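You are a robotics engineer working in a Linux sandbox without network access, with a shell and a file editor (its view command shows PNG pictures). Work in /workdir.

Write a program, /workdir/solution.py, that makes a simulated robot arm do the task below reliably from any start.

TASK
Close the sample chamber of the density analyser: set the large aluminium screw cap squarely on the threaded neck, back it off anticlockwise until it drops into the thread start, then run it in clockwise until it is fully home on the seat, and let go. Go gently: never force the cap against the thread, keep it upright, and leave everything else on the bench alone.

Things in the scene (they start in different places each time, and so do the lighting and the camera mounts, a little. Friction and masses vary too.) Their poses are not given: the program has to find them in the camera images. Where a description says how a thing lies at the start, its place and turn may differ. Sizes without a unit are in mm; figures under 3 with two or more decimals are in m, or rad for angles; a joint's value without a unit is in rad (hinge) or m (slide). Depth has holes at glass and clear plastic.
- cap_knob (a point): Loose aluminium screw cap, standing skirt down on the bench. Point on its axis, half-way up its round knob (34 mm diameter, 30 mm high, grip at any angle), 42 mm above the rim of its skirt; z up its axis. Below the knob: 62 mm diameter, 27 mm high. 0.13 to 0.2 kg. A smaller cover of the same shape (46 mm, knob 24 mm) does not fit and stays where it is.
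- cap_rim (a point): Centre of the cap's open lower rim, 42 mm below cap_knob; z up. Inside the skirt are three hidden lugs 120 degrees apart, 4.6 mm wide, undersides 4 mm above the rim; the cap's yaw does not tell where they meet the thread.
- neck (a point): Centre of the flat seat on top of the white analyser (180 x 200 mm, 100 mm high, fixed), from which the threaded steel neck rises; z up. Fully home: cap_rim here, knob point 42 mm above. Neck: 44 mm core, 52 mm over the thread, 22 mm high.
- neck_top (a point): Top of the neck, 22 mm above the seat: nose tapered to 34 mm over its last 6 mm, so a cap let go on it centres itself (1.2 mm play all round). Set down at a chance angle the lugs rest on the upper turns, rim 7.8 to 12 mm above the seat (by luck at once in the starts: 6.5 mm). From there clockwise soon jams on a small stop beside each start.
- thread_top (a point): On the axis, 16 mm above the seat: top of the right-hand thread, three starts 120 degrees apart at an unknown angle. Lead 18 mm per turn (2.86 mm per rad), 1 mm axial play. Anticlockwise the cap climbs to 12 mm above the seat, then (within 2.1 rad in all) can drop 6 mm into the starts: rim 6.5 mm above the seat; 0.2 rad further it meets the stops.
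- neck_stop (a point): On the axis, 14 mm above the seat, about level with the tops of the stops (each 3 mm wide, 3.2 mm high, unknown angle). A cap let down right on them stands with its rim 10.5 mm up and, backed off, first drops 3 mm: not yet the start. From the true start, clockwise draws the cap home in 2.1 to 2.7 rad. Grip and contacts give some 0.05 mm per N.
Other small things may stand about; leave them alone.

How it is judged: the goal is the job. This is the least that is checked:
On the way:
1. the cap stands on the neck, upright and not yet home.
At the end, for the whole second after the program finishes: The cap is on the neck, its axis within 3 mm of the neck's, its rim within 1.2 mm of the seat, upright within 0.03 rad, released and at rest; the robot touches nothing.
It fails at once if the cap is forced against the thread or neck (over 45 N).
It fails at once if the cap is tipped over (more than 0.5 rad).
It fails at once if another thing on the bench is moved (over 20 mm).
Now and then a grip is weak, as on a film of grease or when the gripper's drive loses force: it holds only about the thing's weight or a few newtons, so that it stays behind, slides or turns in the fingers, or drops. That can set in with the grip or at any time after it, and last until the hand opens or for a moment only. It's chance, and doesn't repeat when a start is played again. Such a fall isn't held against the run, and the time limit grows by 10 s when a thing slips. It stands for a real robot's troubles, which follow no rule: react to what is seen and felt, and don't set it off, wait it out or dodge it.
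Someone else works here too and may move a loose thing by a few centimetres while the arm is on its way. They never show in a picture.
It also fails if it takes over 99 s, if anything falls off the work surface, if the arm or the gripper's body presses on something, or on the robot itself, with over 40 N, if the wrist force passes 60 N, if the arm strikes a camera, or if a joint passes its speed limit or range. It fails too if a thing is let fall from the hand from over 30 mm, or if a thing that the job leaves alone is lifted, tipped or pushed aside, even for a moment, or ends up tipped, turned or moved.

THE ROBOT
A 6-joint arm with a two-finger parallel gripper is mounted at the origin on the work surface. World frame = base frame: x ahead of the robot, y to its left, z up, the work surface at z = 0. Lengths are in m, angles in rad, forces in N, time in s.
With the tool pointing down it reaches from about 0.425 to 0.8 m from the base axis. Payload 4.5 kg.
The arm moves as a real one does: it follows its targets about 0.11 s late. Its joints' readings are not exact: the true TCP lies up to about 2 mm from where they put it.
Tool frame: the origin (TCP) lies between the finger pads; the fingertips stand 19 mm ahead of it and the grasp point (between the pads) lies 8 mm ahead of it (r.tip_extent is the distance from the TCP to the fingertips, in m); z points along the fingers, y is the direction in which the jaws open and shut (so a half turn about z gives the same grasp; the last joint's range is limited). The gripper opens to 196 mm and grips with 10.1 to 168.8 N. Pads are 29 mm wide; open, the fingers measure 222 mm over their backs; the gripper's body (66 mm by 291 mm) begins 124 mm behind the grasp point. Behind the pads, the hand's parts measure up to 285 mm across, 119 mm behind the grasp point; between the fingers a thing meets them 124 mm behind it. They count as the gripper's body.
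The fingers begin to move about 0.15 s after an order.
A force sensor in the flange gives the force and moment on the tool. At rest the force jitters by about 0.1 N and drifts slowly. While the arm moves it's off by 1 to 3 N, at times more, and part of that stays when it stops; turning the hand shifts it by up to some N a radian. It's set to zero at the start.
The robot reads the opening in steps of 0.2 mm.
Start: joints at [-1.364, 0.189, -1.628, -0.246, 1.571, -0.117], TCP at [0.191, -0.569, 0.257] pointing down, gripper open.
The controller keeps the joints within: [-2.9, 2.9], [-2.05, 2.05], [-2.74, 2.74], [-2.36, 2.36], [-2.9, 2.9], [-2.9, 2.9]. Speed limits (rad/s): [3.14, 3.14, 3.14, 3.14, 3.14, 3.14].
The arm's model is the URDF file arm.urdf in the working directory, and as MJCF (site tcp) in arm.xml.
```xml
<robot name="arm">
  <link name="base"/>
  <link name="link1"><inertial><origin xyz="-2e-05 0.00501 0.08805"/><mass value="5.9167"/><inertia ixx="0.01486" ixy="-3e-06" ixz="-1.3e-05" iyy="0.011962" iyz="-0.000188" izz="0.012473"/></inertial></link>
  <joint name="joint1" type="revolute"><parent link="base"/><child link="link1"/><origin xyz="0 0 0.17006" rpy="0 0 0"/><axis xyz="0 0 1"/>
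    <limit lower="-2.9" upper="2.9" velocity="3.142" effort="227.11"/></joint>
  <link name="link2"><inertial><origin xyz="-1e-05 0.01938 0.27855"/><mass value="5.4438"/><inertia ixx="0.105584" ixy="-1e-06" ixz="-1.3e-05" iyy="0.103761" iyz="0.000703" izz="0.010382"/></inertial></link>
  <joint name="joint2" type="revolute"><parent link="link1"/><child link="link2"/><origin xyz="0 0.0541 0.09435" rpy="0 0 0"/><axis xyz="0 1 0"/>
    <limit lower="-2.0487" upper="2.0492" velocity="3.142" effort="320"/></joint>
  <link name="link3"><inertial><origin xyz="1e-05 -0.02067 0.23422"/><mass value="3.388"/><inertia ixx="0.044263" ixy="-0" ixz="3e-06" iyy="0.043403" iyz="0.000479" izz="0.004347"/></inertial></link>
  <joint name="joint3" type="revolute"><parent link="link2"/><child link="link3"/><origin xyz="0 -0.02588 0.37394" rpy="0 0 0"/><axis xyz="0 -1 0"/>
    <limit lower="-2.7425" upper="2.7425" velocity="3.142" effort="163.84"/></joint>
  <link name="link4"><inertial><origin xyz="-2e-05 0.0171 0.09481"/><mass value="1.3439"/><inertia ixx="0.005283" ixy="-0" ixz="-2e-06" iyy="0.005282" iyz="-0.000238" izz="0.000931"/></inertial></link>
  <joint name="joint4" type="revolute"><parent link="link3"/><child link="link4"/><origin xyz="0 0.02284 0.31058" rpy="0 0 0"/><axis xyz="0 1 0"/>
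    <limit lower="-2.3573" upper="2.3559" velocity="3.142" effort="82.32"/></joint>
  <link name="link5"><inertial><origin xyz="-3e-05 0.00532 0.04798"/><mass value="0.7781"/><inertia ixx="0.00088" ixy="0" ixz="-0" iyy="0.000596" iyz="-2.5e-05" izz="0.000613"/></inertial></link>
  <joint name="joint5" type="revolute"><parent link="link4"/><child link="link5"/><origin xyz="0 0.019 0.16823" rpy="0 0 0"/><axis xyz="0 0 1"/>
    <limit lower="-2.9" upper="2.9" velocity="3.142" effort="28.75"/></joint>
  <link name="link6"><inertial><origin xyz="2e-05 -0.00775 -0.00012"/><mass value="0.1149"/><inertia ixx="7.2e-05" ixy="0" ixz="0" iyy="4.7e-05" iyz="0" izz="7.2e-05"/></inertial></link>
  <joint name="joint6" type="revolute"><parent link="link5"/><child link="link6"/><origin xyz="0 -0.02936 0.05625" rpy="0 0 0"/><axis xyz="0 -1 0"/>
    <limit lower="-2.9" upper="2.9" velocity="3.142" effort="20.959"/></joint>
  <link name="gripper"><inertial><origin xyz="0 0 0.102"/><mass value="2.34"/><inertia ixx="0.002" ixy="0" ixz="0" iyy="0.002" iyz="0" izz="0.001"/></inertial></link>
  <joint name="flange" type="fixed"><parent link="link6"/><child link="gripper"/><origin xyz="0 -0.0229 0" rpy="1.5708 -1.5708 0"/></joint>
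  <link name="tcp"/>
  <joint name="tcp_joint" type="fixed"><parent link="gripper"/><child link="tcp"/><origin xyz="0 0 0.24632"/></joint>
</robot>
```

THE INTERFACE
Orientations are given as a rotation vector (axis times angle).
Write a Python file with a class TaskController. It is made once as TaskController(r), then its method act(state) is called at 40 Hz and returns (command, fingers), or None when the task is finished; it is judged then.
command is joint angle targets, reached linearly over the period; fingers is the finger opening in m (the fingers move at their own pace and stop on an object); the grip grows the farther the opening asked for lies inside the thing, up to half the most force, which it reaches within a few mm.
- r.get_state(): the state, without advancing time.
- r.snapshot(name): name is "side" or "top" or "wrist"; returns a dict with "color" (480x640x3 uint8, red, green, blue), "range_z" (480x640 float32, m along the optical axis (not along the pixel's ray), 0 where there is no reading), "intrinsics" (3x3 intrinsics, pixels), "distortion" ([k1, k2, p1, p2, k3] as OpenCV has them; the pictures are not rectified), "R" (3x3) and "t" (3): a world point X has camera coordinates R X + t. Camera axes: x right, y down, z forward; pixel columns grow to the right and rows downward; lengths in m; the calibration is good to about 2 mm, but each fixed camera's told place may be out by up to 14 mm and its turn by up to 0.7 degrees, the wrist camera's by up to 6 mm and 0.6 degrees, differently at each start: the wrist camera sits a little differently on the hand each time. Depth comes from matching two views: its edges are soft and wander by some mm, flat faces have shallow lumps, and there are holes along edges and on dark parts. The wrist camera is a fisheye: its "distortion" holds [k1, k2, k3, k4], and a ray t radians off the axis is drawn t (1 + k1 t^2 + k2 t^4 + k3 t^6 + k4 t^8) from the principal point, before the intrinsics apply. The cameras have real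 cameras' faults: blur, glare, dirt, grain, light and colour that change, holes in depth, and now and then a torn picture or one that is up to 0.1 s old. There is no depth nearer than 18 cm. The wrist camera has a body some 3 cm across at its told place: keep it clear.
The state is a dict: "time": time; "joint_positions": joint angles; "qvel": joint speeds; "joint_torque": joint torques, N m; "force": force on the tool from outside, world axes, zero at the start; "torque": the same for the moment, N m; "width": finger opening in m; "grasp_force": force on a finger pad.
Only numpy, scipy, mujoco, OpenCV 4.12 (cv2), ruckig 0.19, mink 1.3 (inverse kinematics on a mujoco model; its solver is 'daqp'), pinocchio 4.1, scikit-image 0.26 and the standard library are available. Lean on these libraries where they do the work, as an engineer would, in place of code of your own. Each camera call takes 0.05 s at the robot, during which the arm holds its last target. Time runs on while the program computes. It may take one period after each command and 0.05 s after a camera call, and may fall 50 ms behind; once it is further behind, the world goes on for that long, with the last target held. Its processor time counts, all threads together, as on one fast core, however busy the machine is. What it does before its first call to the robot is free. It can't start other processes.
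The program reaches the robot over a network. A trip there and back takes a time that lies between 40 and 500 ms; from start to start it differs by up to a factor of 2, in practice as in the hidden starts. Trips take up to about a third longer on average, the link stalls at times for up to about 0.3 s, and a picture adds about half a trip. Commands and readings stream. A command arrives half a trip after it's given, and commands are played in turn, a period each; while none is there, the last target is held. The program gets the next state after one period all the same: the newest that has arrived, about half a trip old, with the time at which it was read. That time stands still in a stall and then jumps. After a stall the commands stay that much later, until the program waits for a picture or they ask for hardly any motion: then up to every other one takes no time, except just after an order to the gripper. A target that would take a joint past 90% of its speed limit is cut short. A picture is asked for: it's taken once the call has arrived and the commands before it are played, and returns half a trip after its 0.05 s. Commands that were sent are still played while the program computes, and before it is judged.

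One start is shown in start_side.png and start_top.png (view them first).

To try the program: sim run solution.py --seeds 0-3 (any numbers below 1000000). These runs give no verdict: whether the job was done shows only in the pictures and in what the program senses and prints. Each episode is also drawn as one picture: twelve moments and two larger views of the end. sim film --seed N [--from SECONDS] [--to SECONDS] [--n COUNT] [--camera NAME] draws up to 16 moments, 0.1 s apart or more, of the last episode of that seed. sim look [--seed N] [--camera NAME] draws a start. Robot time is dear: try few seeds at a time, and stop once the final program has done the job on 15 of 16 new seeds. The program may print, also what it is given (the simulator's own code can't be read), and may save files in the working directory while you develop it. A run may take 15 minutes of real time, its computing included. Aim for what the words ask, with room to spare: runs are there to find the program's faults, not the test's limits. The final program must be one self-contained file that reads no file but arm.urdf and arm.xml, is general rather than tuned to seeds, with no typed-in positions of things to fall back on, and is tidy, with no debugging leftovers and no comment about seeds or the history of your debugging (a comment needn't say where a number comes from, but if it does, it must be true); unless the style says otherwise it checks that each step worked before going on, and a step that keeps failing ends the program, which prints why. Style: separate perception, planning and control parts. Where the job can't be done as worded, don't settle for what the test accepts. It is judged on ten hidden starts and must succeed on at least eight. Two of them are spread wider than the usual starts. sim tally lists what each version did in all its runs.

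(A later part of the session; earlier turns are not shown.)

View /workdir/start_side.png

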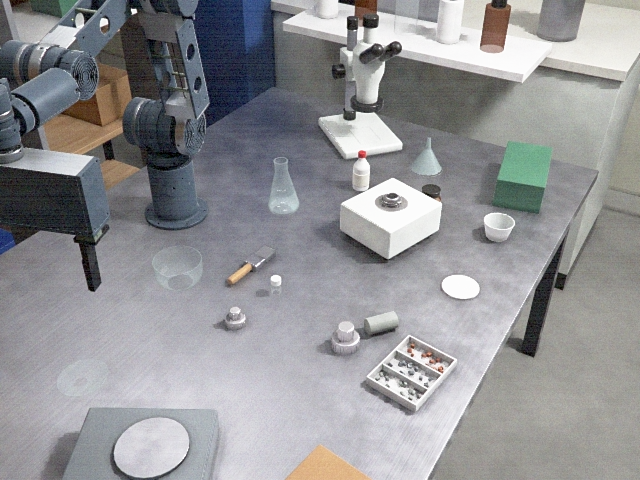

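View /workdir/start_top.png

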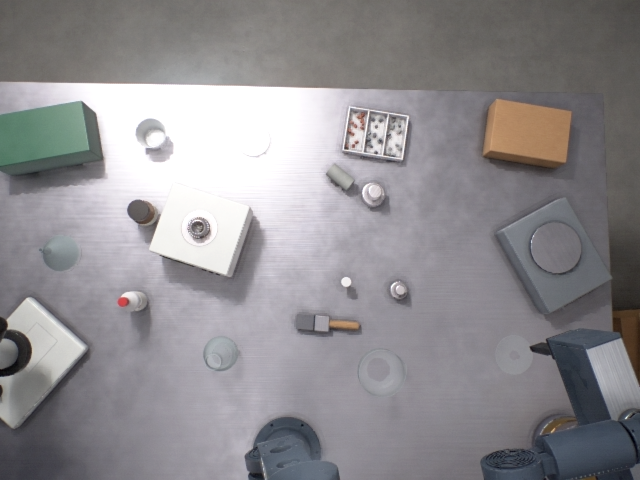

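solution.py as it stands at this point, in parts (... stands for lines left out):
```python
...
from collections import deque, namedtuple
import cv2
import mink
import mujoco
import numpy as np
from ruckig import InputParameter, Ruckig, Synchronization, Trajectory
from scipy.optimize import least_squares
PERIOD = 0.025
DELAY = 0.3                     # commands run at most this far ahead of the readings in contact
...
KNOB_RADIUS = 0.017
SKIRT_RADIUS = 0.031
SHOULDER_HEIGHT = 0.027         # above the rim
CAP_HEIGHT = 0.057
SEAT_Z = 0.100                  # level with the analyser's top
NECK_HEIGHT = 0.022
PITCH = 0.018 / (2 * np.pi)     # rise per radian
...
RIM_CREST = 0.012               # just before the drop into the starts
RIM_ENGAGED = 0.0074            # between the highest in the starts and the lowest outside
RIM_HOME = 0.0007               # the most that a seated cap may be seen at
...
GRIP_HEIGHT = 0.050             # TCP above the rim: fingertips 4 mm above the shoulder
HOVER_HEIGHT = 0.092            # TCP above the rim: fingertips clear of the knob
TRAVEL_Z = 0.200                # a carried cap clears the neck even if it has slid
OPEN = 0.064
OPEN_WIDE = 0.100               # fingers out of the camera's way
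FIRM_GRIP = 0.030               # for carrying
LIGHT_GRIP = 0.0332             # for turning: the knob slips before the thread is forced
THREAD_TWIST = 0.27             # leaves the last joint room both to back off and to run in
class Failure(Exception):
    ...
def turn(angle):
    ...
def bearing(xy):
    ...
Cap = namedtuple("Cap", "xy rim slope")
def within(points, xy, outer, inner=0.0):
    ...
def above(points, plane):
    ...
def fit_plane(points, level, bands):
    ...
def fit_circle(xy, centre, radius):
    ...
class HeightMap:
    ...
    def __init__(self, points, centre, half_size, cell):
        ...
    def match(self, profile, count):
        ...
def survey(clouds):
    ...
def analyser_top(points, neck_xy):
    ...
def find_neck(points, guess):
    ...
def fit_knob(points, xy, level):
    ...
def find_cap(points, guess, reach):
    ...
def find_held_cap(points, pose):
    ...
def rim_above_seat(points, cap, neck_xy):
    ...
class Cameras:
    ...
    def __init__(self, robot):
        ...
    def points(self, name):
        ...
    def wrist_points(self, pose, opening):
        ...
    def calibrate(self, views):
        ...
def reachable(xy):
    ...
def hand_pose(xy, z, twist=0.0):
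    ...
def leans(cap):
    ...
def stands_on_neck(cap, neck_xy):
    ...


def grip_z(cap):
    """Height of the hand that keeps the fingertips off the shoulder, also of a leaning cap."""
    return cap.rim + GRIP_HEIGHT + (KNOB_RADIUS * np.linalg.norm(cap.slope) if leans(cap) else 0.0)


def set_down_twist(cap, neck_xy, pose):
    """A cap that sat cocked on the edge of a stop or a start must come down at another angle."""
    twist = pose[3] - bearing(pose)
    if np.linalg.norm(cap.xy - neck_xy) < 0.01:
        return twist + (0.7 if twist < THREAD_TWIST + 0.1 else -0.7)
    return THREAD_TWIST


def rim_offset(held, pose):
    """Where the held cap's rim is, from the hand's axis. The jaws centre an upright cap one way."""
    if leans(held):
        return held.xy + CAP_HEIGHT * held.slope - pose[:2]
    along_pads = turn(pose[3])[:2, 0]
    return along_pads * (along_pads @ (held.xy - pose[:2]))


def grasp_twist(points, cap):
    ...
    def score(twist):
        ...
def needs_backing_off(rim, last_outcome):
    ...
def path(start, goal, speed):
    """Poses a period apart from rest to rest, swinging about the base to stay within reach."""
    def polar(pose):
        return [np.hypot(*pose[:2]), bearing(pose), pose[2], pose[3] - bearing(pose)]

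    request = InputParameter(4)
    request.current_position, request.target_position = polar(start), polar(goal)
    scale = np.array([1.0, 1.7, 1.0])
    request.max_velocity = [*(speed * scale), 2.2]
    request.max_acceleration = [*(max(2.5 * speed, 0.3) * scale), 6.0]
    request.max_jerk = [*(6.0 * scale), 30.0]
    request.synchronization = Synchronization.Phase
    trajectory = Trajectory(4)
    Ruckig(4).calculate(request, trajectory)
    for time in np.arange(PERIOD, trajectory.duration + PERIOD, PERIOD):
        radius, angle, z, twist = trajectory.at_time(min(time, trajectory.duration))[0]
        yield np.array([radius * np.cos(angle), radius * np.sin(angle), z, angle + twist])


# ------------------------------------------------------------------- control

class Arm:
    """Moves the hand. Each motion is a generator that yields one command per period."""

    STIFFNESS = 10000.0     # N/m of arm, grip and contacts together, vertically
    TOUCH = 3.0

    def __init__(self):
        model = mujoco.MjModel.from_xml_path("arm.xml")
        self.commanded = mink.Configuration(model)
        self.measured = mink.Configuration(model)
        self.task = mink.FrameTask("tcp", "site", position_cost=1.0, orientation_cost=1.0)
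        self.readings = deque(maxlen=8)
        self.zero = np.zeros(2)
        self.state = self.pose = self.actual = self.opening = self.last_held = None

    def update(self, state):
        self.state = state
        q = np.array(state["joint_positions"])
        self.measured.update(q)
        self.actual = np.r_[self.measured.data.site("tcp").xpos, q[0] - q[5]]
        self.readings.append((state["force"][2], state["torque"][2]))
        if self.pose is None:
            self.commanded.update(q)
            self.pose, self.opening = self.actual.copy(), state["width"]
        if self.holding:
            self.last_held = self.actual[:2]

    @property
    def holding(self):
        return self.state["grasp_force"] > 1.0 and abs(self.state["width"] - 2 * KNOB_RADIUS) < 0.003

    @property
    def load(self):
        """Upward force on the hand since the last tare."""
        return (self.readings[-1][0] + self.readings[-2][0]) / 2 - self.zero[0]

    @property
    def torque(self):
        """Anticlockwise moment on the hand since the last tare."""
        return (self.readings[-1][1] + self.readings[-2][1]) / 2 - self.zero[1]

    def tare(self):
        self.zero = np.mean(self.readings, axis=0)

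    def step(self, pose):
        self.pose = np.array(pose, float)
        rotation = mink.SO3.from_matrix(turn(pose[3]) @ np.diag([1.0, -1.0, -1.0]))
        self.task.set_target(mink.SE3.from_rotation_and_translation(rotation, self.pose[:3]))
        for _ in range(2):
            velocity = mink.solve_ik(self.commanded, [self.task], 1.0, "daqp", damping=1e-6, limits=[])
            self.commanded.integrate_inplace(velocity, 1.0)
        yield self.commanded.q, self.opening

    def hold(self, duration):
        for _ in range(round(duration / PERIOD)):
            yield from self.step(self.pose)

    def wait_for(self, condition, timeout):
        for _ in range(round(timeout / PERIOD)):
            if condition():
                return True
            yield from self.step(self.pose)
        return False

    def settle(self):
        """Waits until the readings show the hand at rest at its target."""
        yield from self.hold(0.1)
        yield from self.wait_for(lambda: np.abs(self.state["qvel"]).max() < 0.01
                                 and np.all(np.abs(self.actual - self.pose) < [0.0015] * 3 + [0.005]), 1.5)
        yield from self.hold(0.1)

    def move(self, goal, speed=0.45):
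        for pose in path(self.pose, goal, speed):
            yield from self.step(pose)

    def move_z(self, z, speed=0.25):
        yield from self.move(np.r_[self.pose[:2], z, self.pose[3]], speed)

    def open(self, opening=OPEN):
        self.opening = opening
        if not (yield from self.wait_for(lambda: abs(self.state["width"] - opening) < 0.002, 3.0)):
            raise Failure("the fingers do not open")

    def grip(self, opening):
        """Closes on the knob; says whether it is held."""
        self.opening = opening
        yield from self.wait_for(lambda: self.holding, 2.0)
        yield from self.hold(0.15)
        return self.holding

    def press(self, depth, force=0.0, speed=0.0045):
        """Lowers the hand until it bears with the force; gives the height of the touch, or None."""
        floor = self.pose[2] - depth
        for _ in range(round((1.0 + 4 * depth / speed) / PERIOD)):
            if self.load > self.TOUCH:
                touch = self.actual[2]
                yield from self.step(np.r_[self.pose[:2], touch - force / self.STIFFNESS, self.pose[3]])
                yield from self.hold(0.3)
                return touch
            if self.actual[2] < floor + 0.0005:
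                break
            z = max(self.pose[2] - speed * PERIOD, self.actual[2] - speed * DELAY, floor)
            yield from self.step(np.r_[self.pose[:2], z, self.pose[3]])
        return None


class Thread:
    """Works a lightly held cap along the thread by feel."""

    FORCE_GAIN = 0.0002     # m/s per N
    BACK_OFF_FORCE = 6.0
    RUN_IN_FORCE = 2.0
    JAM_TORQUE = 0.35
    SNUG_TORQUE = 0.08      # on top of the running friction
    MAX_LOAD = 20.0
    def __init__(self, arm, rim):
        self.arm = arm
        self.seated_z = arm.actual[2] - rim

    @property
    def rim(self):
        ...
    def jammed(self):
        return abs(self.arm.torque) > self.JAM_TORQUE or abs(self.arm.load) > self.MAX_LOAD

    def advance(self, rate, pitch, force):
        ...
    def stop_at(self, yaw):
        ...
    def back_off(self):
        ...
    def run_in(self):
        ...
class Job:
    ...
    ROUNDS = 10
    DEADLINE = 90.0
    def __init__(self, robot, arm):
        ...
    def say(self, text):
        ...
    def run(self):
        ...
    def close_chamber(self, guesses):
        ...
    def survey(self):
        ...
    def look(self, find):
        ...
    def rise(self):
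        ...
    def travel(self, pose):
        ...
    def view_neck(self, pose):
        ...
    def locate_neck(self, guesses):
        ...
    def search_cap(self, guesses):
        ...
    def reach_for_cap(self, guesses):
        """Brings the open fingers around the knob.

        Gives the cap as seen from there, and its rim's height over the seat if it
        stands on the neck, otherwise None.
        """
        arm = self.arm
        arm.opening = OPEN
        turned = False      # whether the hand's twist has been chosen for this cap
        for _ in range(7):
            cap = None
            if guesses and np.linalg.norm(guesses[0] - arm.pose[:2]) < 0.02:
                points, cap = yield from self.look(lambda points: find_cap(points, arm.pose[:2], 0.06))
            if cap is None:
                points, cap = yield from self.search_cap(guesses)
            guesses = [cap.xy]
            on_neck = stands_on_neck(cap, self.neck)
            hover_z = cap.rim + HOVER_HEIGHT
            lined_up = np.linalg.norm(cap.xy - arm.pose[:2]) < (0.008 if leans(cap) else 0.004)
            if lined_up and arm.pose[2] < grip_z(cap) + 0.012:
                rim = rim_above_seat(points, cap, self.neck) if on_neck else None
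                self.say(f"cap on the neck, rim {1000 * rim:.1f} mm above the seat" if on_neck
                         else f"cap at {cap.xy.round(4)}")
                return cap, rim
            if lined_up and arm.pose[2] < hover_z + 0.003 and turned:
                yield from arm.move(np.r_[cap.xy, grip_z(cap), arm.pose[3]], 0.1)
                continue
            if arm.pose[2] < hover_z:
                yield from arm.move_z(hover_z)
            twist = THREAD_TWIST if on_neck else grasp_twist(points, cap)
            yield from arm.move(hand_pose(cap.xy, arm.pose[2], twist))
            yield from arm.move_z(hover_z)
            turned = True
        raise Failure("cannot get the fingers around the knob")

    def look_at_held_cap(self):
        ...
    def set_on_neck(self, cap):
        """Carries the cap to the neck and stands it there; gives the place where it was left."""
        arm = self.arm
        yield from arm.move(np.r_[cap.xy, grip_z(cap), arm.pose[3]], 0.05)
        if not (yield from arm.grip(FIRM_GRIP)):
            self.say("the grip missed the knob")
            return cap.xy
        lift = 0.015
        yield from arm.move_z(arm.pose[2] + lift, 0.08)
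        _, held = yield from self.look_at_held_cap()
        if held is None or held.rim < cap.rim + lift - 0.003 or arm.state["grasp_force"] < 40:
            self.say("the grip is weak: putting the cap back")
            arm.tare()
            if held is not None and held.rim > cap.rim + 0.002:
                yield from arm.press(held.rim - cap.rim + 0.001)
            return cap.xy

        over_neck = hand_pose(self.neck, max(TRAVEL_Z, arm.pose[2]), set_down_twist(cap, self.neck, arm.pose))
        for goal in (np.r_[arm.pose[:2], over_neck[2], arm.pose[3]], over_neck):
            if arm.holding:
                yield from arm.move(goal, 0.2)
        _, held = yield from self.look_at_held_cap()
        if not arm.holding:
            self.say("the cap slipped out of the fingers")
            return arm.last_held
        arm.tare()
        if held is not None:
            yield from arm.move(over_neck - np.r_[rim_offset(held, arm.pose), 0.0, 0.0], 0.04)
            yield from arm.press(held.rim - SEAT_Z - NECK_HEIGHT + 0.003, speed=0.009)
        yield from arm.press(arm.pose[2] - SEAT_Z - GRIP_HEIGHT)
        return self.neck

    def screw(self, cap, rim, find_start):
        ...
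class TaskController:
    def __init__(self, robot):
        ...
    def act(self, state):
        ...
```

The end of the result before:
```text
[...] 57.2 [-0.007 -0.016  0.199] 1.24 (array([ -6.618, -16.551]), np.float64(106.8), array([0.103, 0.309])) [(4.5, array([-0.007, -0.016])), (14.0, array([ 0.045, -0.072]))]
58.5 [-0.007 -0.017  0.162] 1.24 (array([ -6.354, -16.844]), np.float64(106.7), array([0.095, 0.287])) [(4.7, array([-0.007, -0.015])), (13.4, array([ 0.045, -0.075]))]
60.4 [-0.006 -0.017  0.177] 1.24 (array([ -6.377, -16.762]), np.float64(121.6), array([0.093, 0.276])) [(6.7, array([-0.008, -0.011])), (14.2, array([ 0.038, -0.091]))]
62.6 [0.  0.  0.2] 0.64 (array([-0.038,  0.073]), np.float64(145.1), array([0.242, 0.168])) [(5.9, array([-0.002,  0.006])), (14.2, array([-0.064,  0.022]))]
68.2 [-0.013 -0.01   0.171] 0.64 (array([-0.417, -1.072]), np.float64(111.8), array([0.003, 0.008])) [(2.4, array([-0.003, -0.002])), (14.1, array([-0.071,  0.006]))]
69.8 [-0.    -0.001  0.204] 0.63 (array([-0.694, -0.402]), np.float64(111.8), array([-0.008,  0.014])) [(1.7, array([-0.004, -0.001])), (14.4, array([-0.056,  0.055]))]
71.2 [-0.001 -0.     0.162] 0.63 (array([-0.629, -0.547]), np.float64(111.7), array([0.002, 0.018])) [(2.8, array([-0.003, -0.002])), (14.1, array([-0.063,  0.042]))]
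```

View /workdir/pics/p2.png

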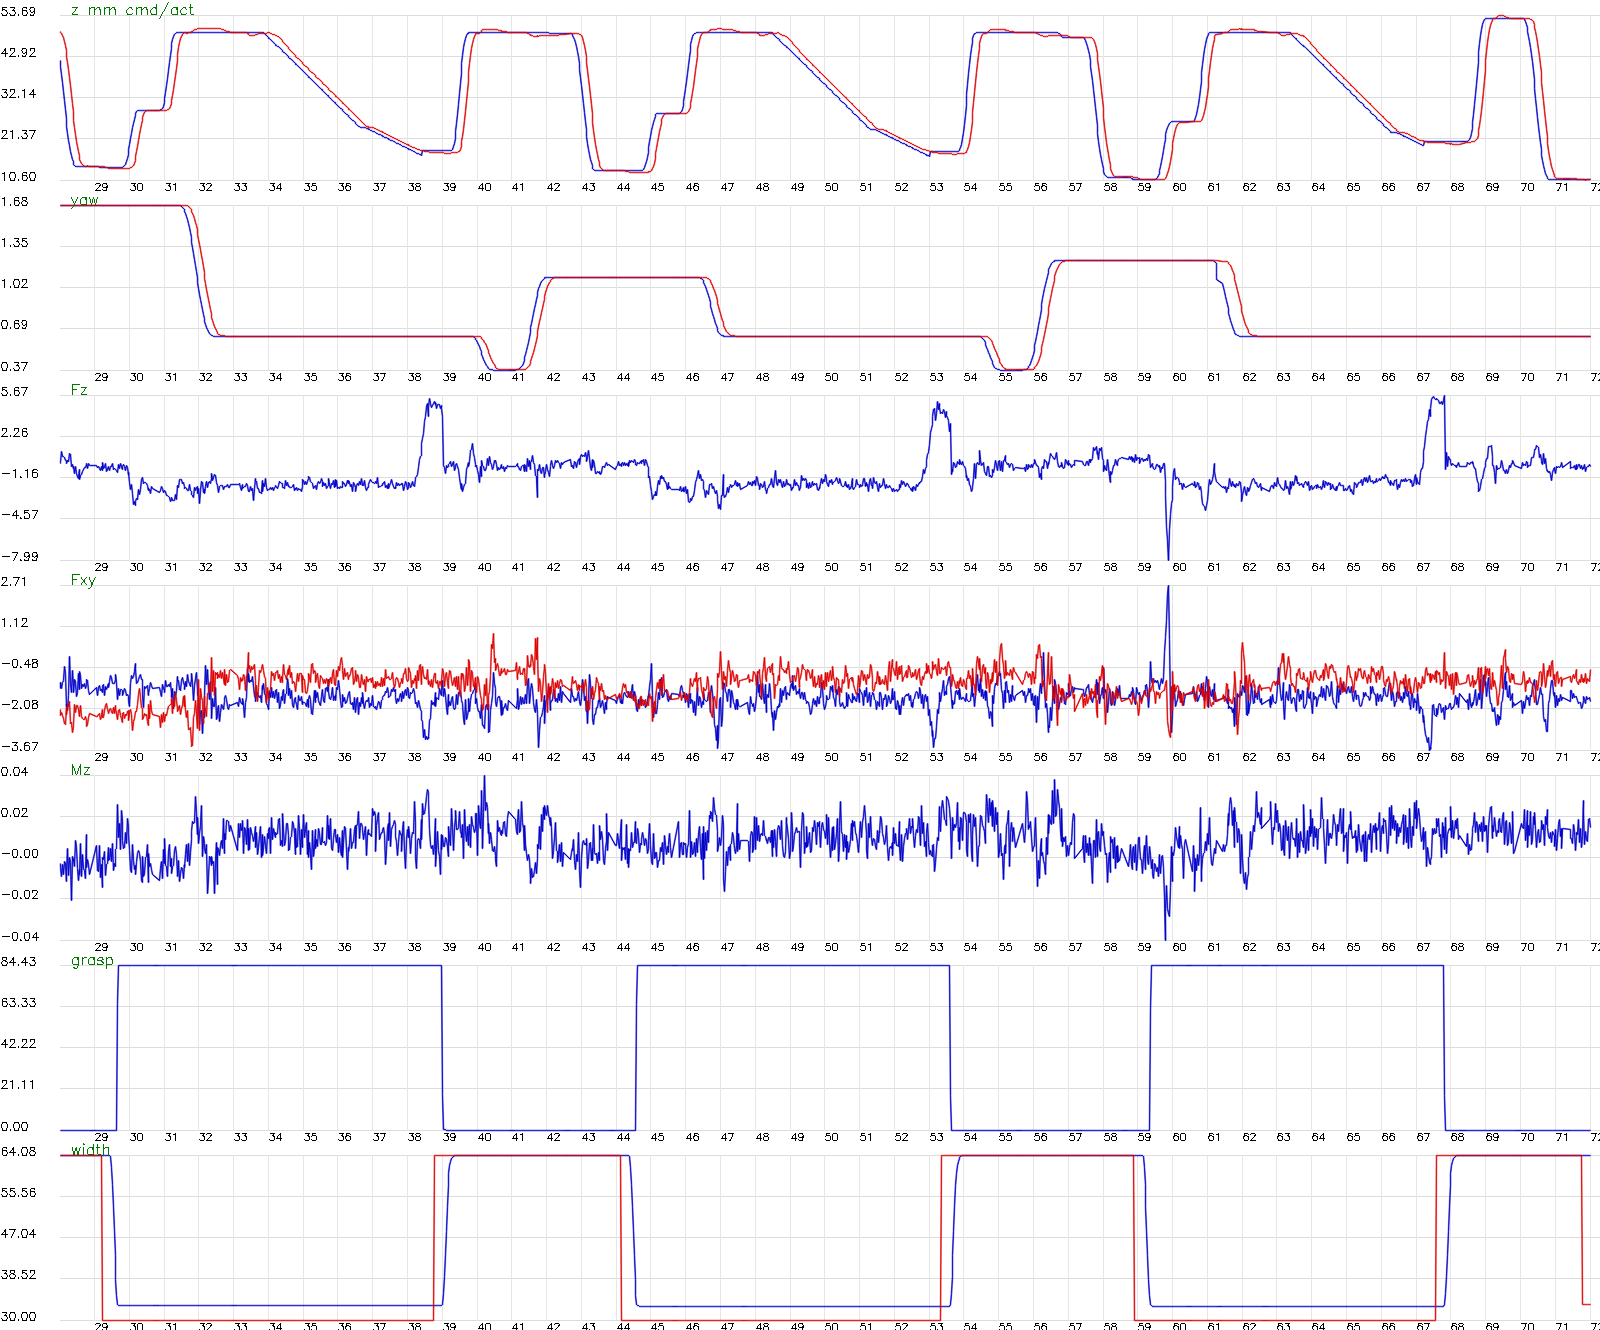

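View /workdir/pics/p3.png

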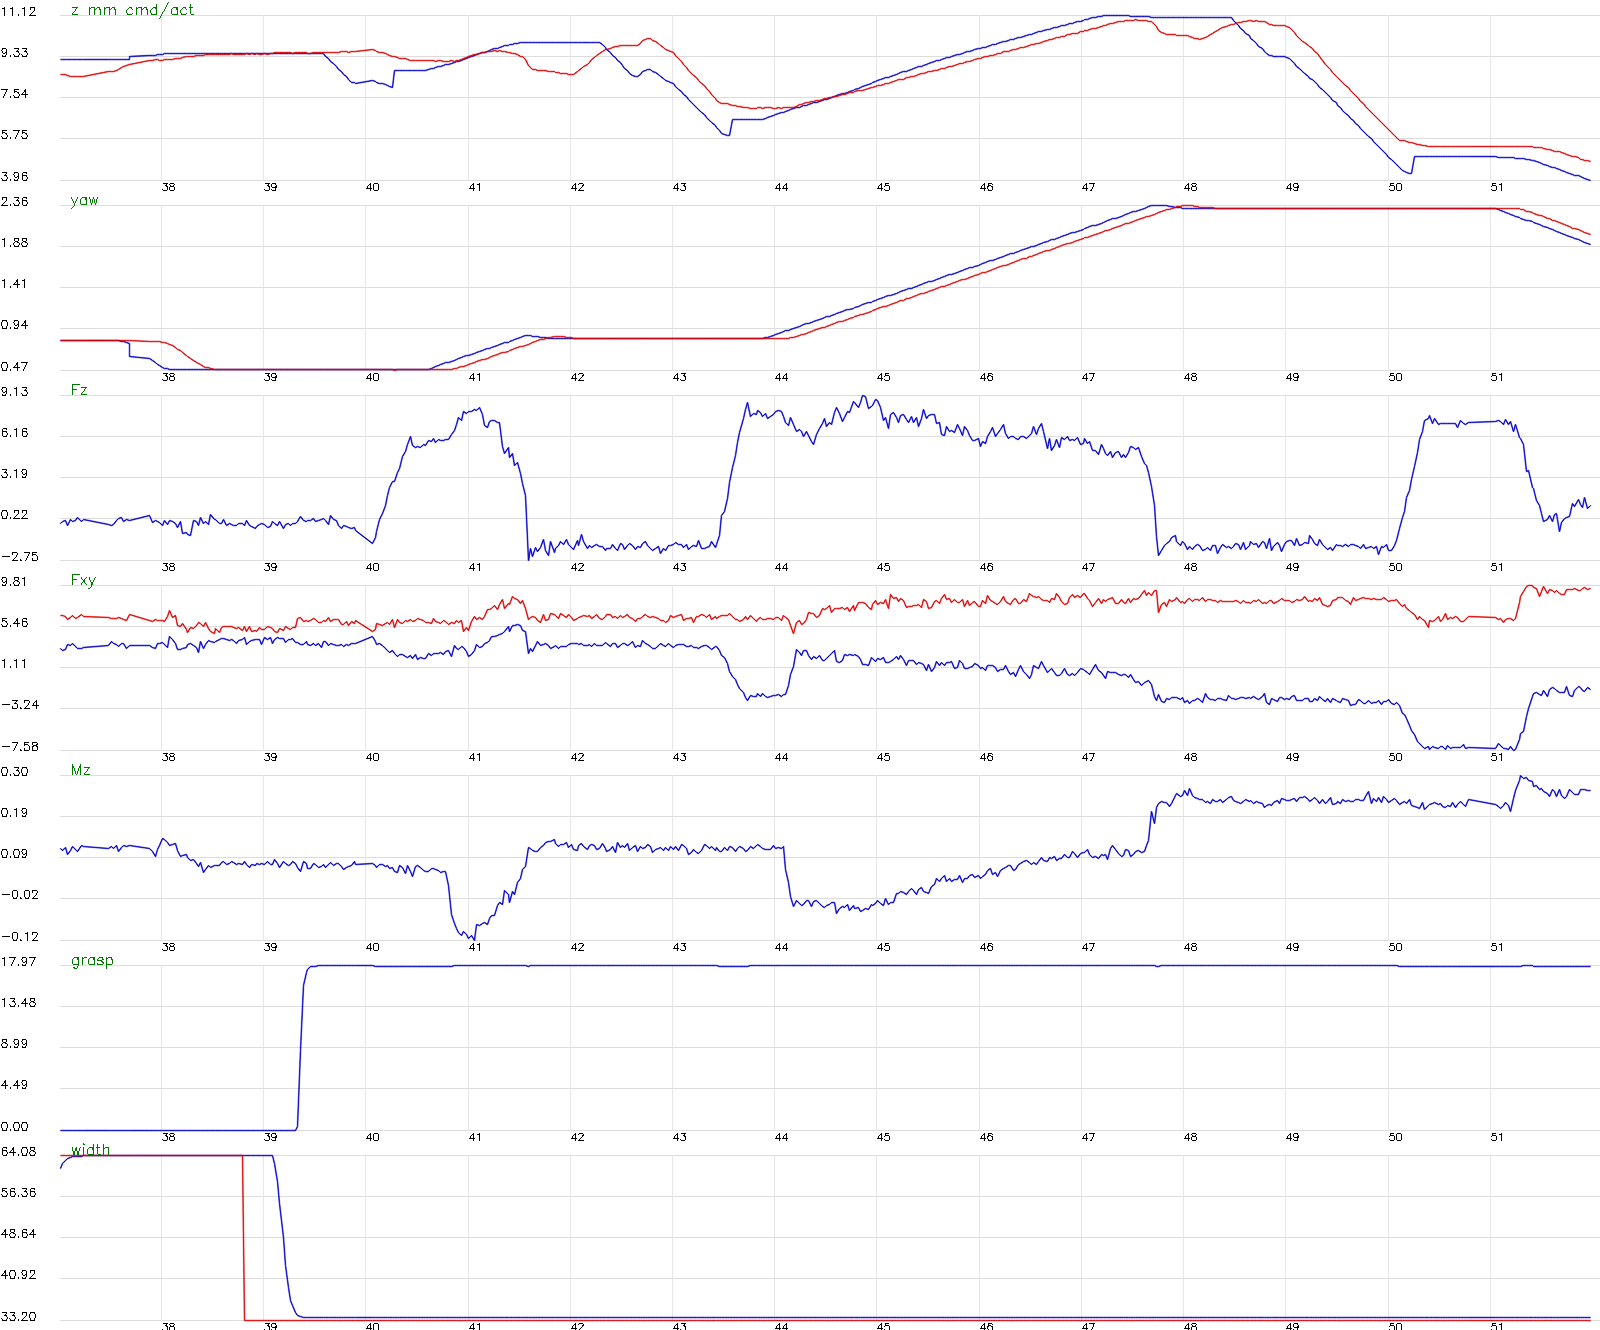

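```bash
cd /workdir; python3 - <<'E'
s=open('solution.py').read()
def R(a,b):
    global s
    assert s.count(a)==1,a
    s=s.replace(a,b)
def B(a,b,new):
    global s
    assert s.count(a)==1,a
    i=s.index(a);j=s.index(b,i);s=s[:i]+new+s[j:]
B("def set_down_twist","def rim_offset",'''def landing(cap, neck_xy, pose):
    """The pose from which to lower the cap, gripped at the given pose: usually over the neck."""
    away = cap.xy - neck_xy
    xy, twist = neck_xy, THREAD_TWIST
    if np.linalg.norm(cap.slope) > 0.15:
        # So far over it would hook on the neck; on the flat top beside it, it rights itself.
        xy = neck_xy + 0.068 * away / np.linalg.norm(away)
    elif np.linalg.norm(away) < 0.01:
        # It sat cocked on the edge of a stop or a start, and must come down at another angle.
        twist = pose[3] - bearing(pose)
        twist += 0.7 if twist < THREAD_TWIST + 0.1 else -0.7
    return hand_pose(xy, max(TRAVEL_Z, pose[2]), twist)


''')
R("hand_pose(self.neck, max(TRAVEL_Z, arm.pose[2]), set_down_twist(cap, self.neck, arm.pose))","landing(cap, self.neck, arm.pose)")
s=s.replace("over_neck","over")
R("        return self.neck\n\n    def screw","        return over[:2]\n\n    def screw")
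R("guesses[0] - arm.pose[:2]) < 0.02:","guesses[0] - arm.pose[:2]) < 0.03:")
R("    JAM_TORQUE = 0.35\n","    JAM_TORQUE = 0.33\n    TORQUE_DRIFT = 0.06     # allowed for per radian that the sensor has been turned\n")
R('''        self.seated_z = arm.actual[2] - rim
''','''        self.seated_z = arm.actual[2] - rim
        self.start_yaw = arm.actual[3]
        arm.tare_torque()
''')
R('''        return abs(self.arm.torque) > self.JAM_TORQUE or abs(self.arm.load) > self.MAX_LOAD
''','''        limit = self.JAM_TORQUE + self.TORQUE_DRIFT * abs(self.arm.actual[3] - self.start_yaw)
        return abs(self.arm.torque) > limit or abs(self.arm.load) > self.MAX_LOAD
''')
R('''        self.zero = np.mean(self.readings, axis=0)
''','''        self.zero = np.mean(self.readings, axis=0)

    def tare_torque(self):
        self.zero[1] = np.mean(self.readings, axis=0)[1]
''')
open('solution.py','w').write(s)
E
for k in b d; do cat solution.py devtail.py hook_$k.py > dev_$k.py; done
sim run dev_b.py --seeds 21 > b.txt & sim run dev_d.py --seeds 19 >d.txt; wait; cat b.txt d.txt; sed -n '/^# -* planning/,$p' solution.py
```

```text
seed 21: ran (66.88 s, 0.33 s of it while the program computed)
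  peaks (forces smoothed over 0.04 s; joint_speed as a share of its limit): {'wrist_N': 8.18, 'joint_speed': 0.7}
  printed:
      8.3 s  neck at [0.5349 0.0532]
     14.9 s  cap at [ 0.6739 -0.2384]
     27.0 s  cap on the neck, rim 12.1 mm above the seat
    TEST weak
     32.1 s  dropped: rim 10.0 mm above the seat
     32.1 s  turning ended: no drop
     33.0 s  cap on the neck, rim 6.4 mm above the seat
    TEST weak
     48.2 s  turning ended: slipped
     49.1 s  cap at [0.5371 0.0553]
     51.0 s  the grip is weak: putting the cap back
     56.5 s  cap on the neck, rim 2.7 mm above the seat
     63.5 s  turning ended: snug
     64.4 s  cap on the neck, rim 0.2 mm above the seat
     64.4 s  done: the cap is home
    log 7522
seed 21 drawn, picture: /workdir/pics/film_30_21.png
1 run
seed 19: ran (84.85 s, 0.62 s of it while the program computed)
  peaks (forces smoothed over 0.04 s; joint_speed as a share of its limit): {'wrist_N': 11.82, 'joint_speed': 0.71}
  printed:
      8.7 s  neck at [0.5387 0.2061]
     24.8 s  cap at [ 0.3467 -0.3439]
     32.5 s  the cap slipped out of the fingers
     37.9 s  cap at [0.5519 0.1518]
     53.4 s  cap at [0.5556 0.1391]
     65.1 s  cap on the neck, rim 9.4 mm above the seat
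     72.5 s  dropped: rim 6.5 mm above the seat
     81.5 s  turning ended: snug
     82.4 s  cap on the neck, rim 0.1 mm above the seat
     82.4 s  done: the cap is home
    log 7525
seed 19 drawn, picture: /workdir/pics/film_31_19.png
1 run
# ------------------------------------------------------------------ planning

def reachable(xy):
    return 0.38 < np.hypot(*xy) < 0.86


def hand_pose(xy, z, twist=0.0):
    """A pose with the hand turned anticlockwise by twist from the direction of reach."""
    return np.r_[xy, z, bearing(xy) + twist]


def leans(cap):
    return np.linalg.norm(cap.slope) > 0.06


def stands_on_neck(cap, neck_xy):
    return (np.linalg.norm(cap.xy - neck_xy) < 0.003 and not leans(cap)
            and cap.rim - SEAT_Z < RIM_CREST + 0.0015)


def grip_z(cap):
    """Height of the hand that keeps the fingertips off the shoulder, also of a leaning cap."""
    return cap.rim + GRIP_HEIGHT + (KNOB_RADIUS * np.linalg.norm(cap.slope) if leans(cap) else 0.0)


def landing(cap, neck_xy, pose):
    """The pose from which to lower the cap, gripped at the given pose: usually over the neck."""
    away = cap.xy - neck_xy
    xy, twist = neck_xy, THREAD_TWIST
    if np.linalg.norm(cap.slope) > 0.15:
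        # So far over it would hook on the neck; on the flat top beside it, it rights itself.
        xy = neck_xy + 0.068 * away / np.linalg.norm(away)
    elif np.linalg.norm(away) < 0.01:
        # It sat cocked on the edge of a stop or a start, and must come down at another angle.
        twist = pose[3] - bearing(pose)
        twist += 0.7 if twist < THREAD_TWIST + 0.1 else -0.7
    return hand_pose(xy, max(TRAVEL_Z, pose[2]), twist)


def rim_offset(held, pose):
    """Where the held cap's rim is, from the hand's axis. The jaws centre an upright cap one way."""
    if leans(held):
        return held.xy + CAP_HEIGHT * held.slope - pose[:2]
    along_pads = turn(pose[3])[:2, 0]
    return along_pads * (along_pads @ (held.xy - pose[:2]))


def grasp_twist(points, cap):
    """The least twist that keeps the hand clear of the cap's neighbours and of its raised side."""
    if leans(cap):
        return (bearing(cap.slope) - bearing(cap.xy) + np.pi / 2) % np.pi - np.pi / 2
    near = within(points, cap.xy, 0.2, SKIRT_RADIUS + 0.004) - np.r_[cap.xy, cap.rim]
    # Each part of the hand: lowest height over the rim, half size across and along the jaws.
    parts = [(SHOULDER_HEIGHT - 0.002, (0.015, OPEN / 2 + 0.014)), (0.15, (0.035, 0.147))]

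    def score(twist):
        clearance = 0.02
        for floor, half_size in parts:
            local = near[near[:, 2] > floor] @ turn(bearing(cap.xy) + twist)
            gaps = np.max(np.abs(local[:, :2]) - half_size, axis=1)
            if len(gaps) > 5:
                clearance = min(clearance, np.partition(gaps, 5)[5])
        return clearance - 0.002 * abs(twist)

    return max(np.linspace(-np.pi / 2, np.pi / 2, 13), key=score)


def needs_backing_off(rim, last_outcome):
    """Whether the lugs are outside the starts. In a close call, try what has not just failed."""
    if abs(rim - RIM_ENGAGED) < 0.0006 and last_outcome is not None:
        return last_outcome != "no drop"
    return rim > RIM_ENGAGED


def path(start, goal, speed):
    """Poses a period apart from rest to rest, swinging about the base to stay within reach."""
    def polar(pose):
        return [np.hypot(*pose[:2]), bearing(pose), pose[2], pose[3] - bearing(pose)]

    request = InputParameter(4)
    request.current_position, request.target_position = polar(start), polar(goal)
    scale = np.array([1.0, 1.7, 1.0])
    request.max_velocity = [*(speed * scale), 2.2]
    request.max_acceleration = [*(max(2.5 * speed, 0.3) * scale), 6.0]
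    request.max_jerk = [*(6.0 * scale), 30.0]
    request.synchronization = Synchronization.Phase
    trajectory = Trajectory(4)
    Ruckig(4).calculate(request, trajectory)
    for time in np.arange(PERIOD, trajectory.duration + PERIOD, PERIOD):
        radius, angle, z, twist = trajectory.at_time(min(time, trajectory.duration))[0]
        yield np.array([radius * np.cos(angle), radius * np.sin(angle), z, angle + twist])


# ------------------------------------------------------------------- control

class Arm:
    """Moves the hand. Each motion is a generator that yields one command per period."""

    STIFFNESS = 10000.0     # N/m of arm, grip and contacts together, vertically
    TOUCH = 3.0

    def __init__(self):
        model = mujoco.MjModel.from_xml_path("arm.xml")
        self.commanded = mink.Configuration(model)
        self.measured = mink.Configuration(model)
        self.task = mink.FrameTask("tcp", "site", position_cost=1.0, orientation_cost=1.0)
        self.readings = deque(maxlen=8)
        self.zero = np.zeros(2)
        self.state = self.pose = self.actual = self.opening = self.last_held = None

    def update(self, state):
        self.state = state
        q = np.array(state["joint_positions"])
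        self.measured.update(q)
        self.actual = np.r_[self.measured.data.site("tcp").xpos, q[0] - q[5]]
        self.readings.append((state["force"][2], state["torque"][2]))
        if self.pose is None:
            self.commanded.update(q)
            self.pose, self.opening = self.actual.copy(), state["width"]
        if self.holding:
            self.last_held = self.actual[:2]

    @property
    def holding(self):
        return self.state["grasp_force"] > 1.0 and abs(self.state["width"] - 2 * KNOB_RADIUS) < 0.003

    @property
    def load(self):
        """Upward force on the hand since the last tare."""
        return (self.readings[-1][0] + self.readings[-2][0]) / 2 - self.zero[0]

    @property
    def torque(self):
        """Anticlockwise moment on the hand since the last tare."""
        return (self.readings[-1][1] + self.readings[-2][1]) / 2 - self.zero[1]

    def tare(self):
        self.zero = np.mean(self.readings, axis=0)

    def tare_torque(self):
        self.zero[1] = np.mean(self.readings, axis=0)[1]

    def step(self, pose):
        self.pose = np.array(pose, float)
        rotation = mink.SO3.from_matrix(turn(pose[3]) @ np.diag([1.0, -1.0, -1.0]))
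        self.task.set_target(mink.SE3.from_rotation_and_translation(rotation, self.pose[:3]))
        for _ in range(2):
            velocity = mink.solve_ik(self.commanded, [self.task], 1.0, "daqp", damping=1e-6, limits=[])
            self.commanded.integrate_inplace(velocity, 1.0)
        yield self.commanded.q, self.opening

    def hold(self, duration):
        for _ in range(round(duration / PERIOD)):
            yield from self.step(self.pose)

    def wait_for(self, condition, timeout):
        for _ in range(round(timeout / PERIOD)):
            if condition():
                return True
            yield from self.step(self.pose)
        return False

    def settle(self):
        """Waits until the readings show the hand at rest at its target."""
        yield from self.hold(0.1)
        yield from self.wait_for(lambda: np.abs(self.state["qvel"]).max() < 0.01
                                 and np.all(np.abs(self.actual - self.pose) < [0.0015] * 3 + [0.005]), 1.5)
        yield from self.hold(0.1)

    def move(self, goal, speed=0.45):
        for pose in path(self.pose, goal, speed):
            yield from self.step(pose)

    def move_z(self, z, speed=0.25):
        yield from self.move(np.r_[self.pose[:2], z, self.pose[3]], speed)

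    def open(self, opening=OPEN):
        self.opening = opening
        if not (yield from self.wait_for(lambda: abs(self.state["width"] - opening) < 0.002, 3.0)):
            raise Failure("the fingers do not open")

    def grip(self, opening):
        """Closes on the knob; says whether it is held."""
        self.opening = opening
        yield from self.wait_for(lambda: self.holding, 2.0)
        yield from self.hold(0.15)
        return self.holding

    def press(self, depth, force=0.0, speed=0.0045):
        """Lowers the hand until it bears with the force; gives the height of the touch, or None."""
        floor = self.pose[2] - depth
        for _ in range(round((1.0 + 4 * depth / speed) / PERIOD)):
            if self.load > self.TOUCH:
                touch = self.actual[2]
                yield from self.step(np.r_[self.pose[:2], touch - force / self.STIFFNESS, self.pose[3]])
                yield from self.hold(0.3)
                return touch
            if self.actual[2] < floor + 0.0005:
                break
            z = max(self.pose[2] - speed * PERIOD, self.actual[2] - speed * DELAY, floor)
            yield from self.step(np.r_[self.pose[:2], z, self.pose[3]])
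        return None


class Thread:
    """Works a lightly held cap along the thread by feel."""

    FORCE_GAIN = 0.0002     # m/s per N
    BACK_OFF_FORCE = 6.0
    RUN_IN_FORCE = 2.0
    JAM_TORQUE = 0.33
    TORQUE_DRIFT = 0.06     # allowed for per radian that the sensor has been turned
    SNUG_TORQUE = 0.08      # on top of the running friction
    MAX_LOAD = 20.0

    def __init__(self, arm, rim):
        self.arm = arm
        self.seated_z = arm.actual[2] - rim
        self.start_yaw = arm.actual[3]
        arm.tare_torque()

    @property
    def rim(self):
        """Height of the rim above the seat, provided that the cap has not slid."""
        return self.arm.actual[2] - self.seated_z

    @property
    def jammed(self):
        limit = self.JAM_TORQUE + self.TORQUE_DRIFT * abs(self.arm.actual[3] - self.start_yaw)
        return abs(self.arm.torque) > limit or abs(self.arm.load) > self.MAX_LOAD

    def advance(self, rate, pitch, force):
        """One period along a helix, bearing down with the force; waits for late readings."""
        arm = self.arm
        if abs(arm.pose[3] - arm.actual[3]) > abs(rate) * DELAY:
            yield from arm.step(arm.pose)
            return
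        climb = rate * pitch + np.clip(self.FORCE_GAIN * (arm.load - force), -0.0015, 0.003)
        pose = arm.pose + PERIOD * np.array([0.0, 0.0, climb, rate])
        if rate < 0:
            # A hand sent upwards with the cap held fast in the thread winds up its servos.
            pose[2] = min(pose[2], arm.actual[2])
        yield from arm.step(pose)

    def stop_at(self, yaw):
        yield from self.arm.move(np.r_[self.arm.pose[:3], yaw])
        yield from self.arm.settle()

    def back_off(self):
        """Turns anticlockwise until the cap has dropped into the starts; says whether it has."""
        arm = self.arm
        limit = arm.pose[3] + 2.25
        if (yield from arm.press(0.002, self.BACK_OFF_FORCE)) is None:
            return False
        for _ in range(4):
            highest = self.rim
            while arm.load > 0.7:
                if self.jammed:
                    # Only in the starts is there a stop to meet in this direction.
                    yield from self.stop_at(arm.actual[3] - 0.08)
                    return self.rim < RIM_ENGAGED + 0.001
                highest = max(highest, self.rim)
                if arm.pose[3] > limit or self.rim < highest - 0.0015:
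                    return False
                yield from self.advance(0.4, PITCH if self.rim < RIM_CREST - 0.0003 else 0.0,
                                        self.BACK_OFF_FORCE)
            # The support is gone: go down a little past that angle, well short of the stops.
            yield from self.stop_at(arm.actual[3] + 0.06)
            touch = yield from arm.press(0.0075, self.BACK_OFF_FORCE)
            if touch is None:
                return False
            if touch - self.seated_z < highest - 0.004:
                return True
        return False

    def run_in(self):
        """Turns clockwise until the cap is snug; gives "snug", "jammed" or "slipped"."""
        arm = self.arm
        limit = arm.pose[3] - min(max(self.rim, 0.0) / PITCH + 0.8, 3.1)
        friction = deque([0.05] * 30, maxlen=30)
        while arm.pose[3] > limit:
            seated = self.rim < 0.0004
            if self.jammed or (seated and arm.torque > np.median(friction) + self.SNUG_TORQUE):
                return "snug" if self.rim < 0.001 else "jammed"
            friction.append(arm.torque)
            rate = np.interp(self.rim, (0.0004, 0.0015), (-0.12, -0.45))
            yield from self.advance(rate, 0.0 if seated else PITCH, self.RUN_IN_FORCE)
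        return "slipped"


# ----------------------------------------------------------------------- job

class Job:
    """The steps of the task, each checked before the next."""

    ROUNDS = 10
    DEADLINE = 90.0

    def __init__(self, robot, arm):
        self.arm, self.cameras = arm, Cameras(robot)
        self.neck = None

    def say(self, text):
        print(f"{self.arm.state['time']:5.1f} s  {text}")

    def run(self):
        try:
            caps, necks = self.survey()
            yield from self.locate_neck(necks)
            yield from self.close_chamber(caps)
            self.say("done: the cap is home")
        except Failure as failure:
            self.say(f"giving up: {failure}")
        if not self.arm.holding:
            yield from self.rise()
            yield from self.arm.settle()

    def close_chamber(self, guesses):
        outcome, seen_home = None, False
        for _ in range(self.ROUNDS):
            cap, rim = yield from self.reach_for_cap(guesses)
            late = self.arm.state["time"] > self.DEADLINE
            home = rim is not None and rim < RIM_HOME
            if home and (outcome == "snug" or seen_home or late):
                return
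            if late:
                raise Failure("out of time")
            seen_home = home
            if rim is None:
                guesses, outcome = [(yield from self.set_on_neck(cap))], None
            else:
                guesses = [cap.xy]
                outcome = yield from self.screw(cap, rim, needs_backing_off(rim, outcome))
                self.say(f"turning ended: {outcome}")
            yield from self.arm.open()
        raise Failure(f"the cap is not home after {self.ROUNDS} rounds")

    def survey(self):
        return survey([self.cameras.points(name) for name in ("top", "side")])

    def look(self, find):
        """Looks through the wrist camera until find(points) gives something: (points, that)."""
        yield from self.arm.settle()
        for _ in range(3):
            points = self.cameras.wrist_points(self.arm.actual, self.arm.state["width"])
            found = find(points)
            if found is not None:
                break
        yield from self.arm.hold(2 * PERIOD)
        return points, found

    def rise(self):
        if self.arm.pose[2] < TRAVEL_Z - 0.001:
            yield from self.arm.move_z(TRAVEL_Z)

    def travel(self, pose):
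        yield from self.rise()
        yield from self.arm.move(np.r_[pose[:2], TRAVEL_Z, pose[3]])

    def view_neck(self, pose):
        """A view of the neck from the pose on which two pictures in a row agree, or None."""
        yield from self.arm.move(pose)
        last = None
        for _ in range(4):
            _, found = yield from self.look(lambda points: find_neck(points, pose[:2]))
            if found is not None and last is not None and np.linalg.norm(found[0] - last[0]) < 0.0006:
                return (pose, *found)
            last = found
        return None

    def locate_neck(self, guesses):
        """Measures the neck from two opposite sides, at the height at which the hand will work."""
        self.arm.opening = OPEN_WIDE
        for guess in guesses[:3]:
            yield from self.travel(hand_pose(guess, TRAVEL_Z, np.pi / 2))
            _, found = yield from self.look(lambda points: find_neck(points, guess))
            if found is None:
                continue
            views = []
            for twist in (np.pi / 2, -np.pi / 2):
                views.append((yield from self.view_neck(hand_pose(found[0], SEAT_Z + 0.065, twist))))
            if None not in views:
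                self.neck = self.cameras.calibrate(views)
                self.say(f"neck at {self.neck.round(4)}")
                return
        raise Failure("cannot find the neck")

    def search_cap(self, guesses):
        """Looks down from over the likely places, then asks the fixed cameras for more."""
        for twist in (0.0, np.pi / 2, -np.pi / 2):
            for guess in guesses[:2]:
                yield from self.travel(hand_pose(guess, TRAVEL_Z, twist))
                points, cap = yield from self.look(lambda points: find_cap(points, guess, 0.3))
                if cap is not None:
                    if not reachable(cap.xy):
                        raise Failure("the cap is out of reach")
                    return points, cap
            guesses = self.survey()[0][:1] + guesses[:1]
        raise Failure("cannot find the cap standing upright")

    def reach_for_cap(self, guesses):
        """Brings the open fingers around the knob.

        Gives the cap as seen from there, and its rim's height over the seat if it
        stands on the neck, otherwise None.
        """
        arm = self.arm
        arm.opening = OPEN
        turned = False      # whether the hand's twist has been chosen for this cap
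        for _ in range(7):
            cap = None
            if guesses and np.linalg.norm(guesses[0] - arm.pose[:2]) < 0.03:
                points, cap = yield from self.look(lambda points: find_cap(points, arm.pose[:2], 0.06))
            if cap is None:
                points, cap = yield from self.search_cap(guesses)
            guesses = [cap.xy]
            on_neck = stands_on_neck(cap, self.neck)
            hover_z = cap.rim + HOVER_HEIGHT
            lined_up = np.linalg.norm(cap.xy - arm.pose[:2]) < (0.008 if leans(cap) else 0.004)
            if lined_up and arm.pose[2] < grip_z(cap) + 0.012:
                rim = rim_above_seat(points, cap, self.neck) if on_neck else None
                self.say(f"cap on the neck, rim {1000 * rim:.1f} mm above the seat" if on_neck
                         else f"cap at {cap.xy.round(4)}")
                return cap, rim
            if lined_up and arm.pose[2] < hover_z + 0.003 and turned:
                yield from arm.move(np.r_[cap.xy, grip_z(cap), arm.pose[3]], 0.1)
                continue
            if arm.pose[2] < hover_z:
                yield from arm.move_z(hover_z)
            twist = THREAD_TWIST if on_neck else grasp_twist(points, cap)
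            yield from arm.move(hand_pose(cap.xy, arm.pose[2], twist))
            yield from arm.move_z(hover_z)
            turned = True
        raise Failure("cannot get the fingers around the knob")

    def look_at_held_cap(self):
        return (yield from self.look(lambda points: find_held_cap(points, self.arm.actual)))

    def set_on_neck(self, cap):
        """Carries the cap to the neck and stands it there; gives the place where it was left."""
        arm = self.arm
        yield from arm.move(np.r_[cap.xy, grip_z(cap), arm.pose[3]], 0.05)
        if not (yield from arm.grip(FIRM_GRIP)):
            self.say("the grip missed the knob")
            return cap.xy
        lift = 0.015
        yield from arm.move_z(arm.pose[2] + lift, 0.08)
        _, held = yield from self.look_at_held_cap()
        if held is None or held.rim < cap.rim + lift - 0.003 or arm.state["grasp_force"] < 40:
            self.say("the grip is weak: putting the cap back")
            arm.tare()
            if held is not None and held.rim > cap.rim + 0.002:
                yield from arm.press(held.rim - cap.rim + 0.001)
            return cap.xy

        over = landing(cap, self.neck, arm.pose)
        for goal in (np.r_[arm.pose[:2], over[2], arm.pose[3]], over):
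            if arm.holding:
                yield from arm.move(goal, 0.2)
        _, held = yield from self.look_at_held_cap()
        if not arm.holding:
            self.say("the cap slipped out of the fingers")
            return arm.last_held
        arm.tare()
        if held is not None:
            yield from arm.move(over - np.r_[rim_offset(held, arm.pose), 0.0, 0.0], 0.04)
            yield from arm.press(held.rim - SEAT_Z - NECK_HEIGHT + 0.003, speed=0.009)
        yield from arm.press(arm.pose[2] - SEAT_Z - GRIP_HEIGHT)
        return over[:2]

    def screw(self, cap, rim, find_start):
        """Takes a fresh, light grip on the cap on the neck, and turns it home."""
        arm = self.arm
        yield from arm.move(hand_pose(cap.xy, SEAT_Z + rim + GRIP_HEIGHT, THREAD_TWIST))
        yield from arm.settle()
        arm.tare()
        thread = Thread(arm, rim)
        if not (yield from arm.grip(LIGHT_GRIP)):
            return "missed"
        yield from arm.move(np.r_[self.neck, arm.pose[2:]], 0.01)
        if find_start:
            if not (yield from thread.back_off()):
                return "no drop"
            points, held = yield from self.look_at_held_cap()
            if held is None:
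                return "not seen"
            rim = rim_above_seat(points, held, self.neck)
            self.say(f"dropped: rim {1000 * rim:.1f} mm above the seat")
            if rim > RIM_ENGAGED:
                return "no drop"
            thread = Thread(arm, rim)
        return (yield from thread.run_in())


class TaskController:
    def __init__(self, robot):
        self.arm = Arm()
        self.job = Job(robot, self.arm)
        self.commands = self.job.run()

    def act(self, state):
        self.arm.update(state)
        return next(self.commands, None)
```

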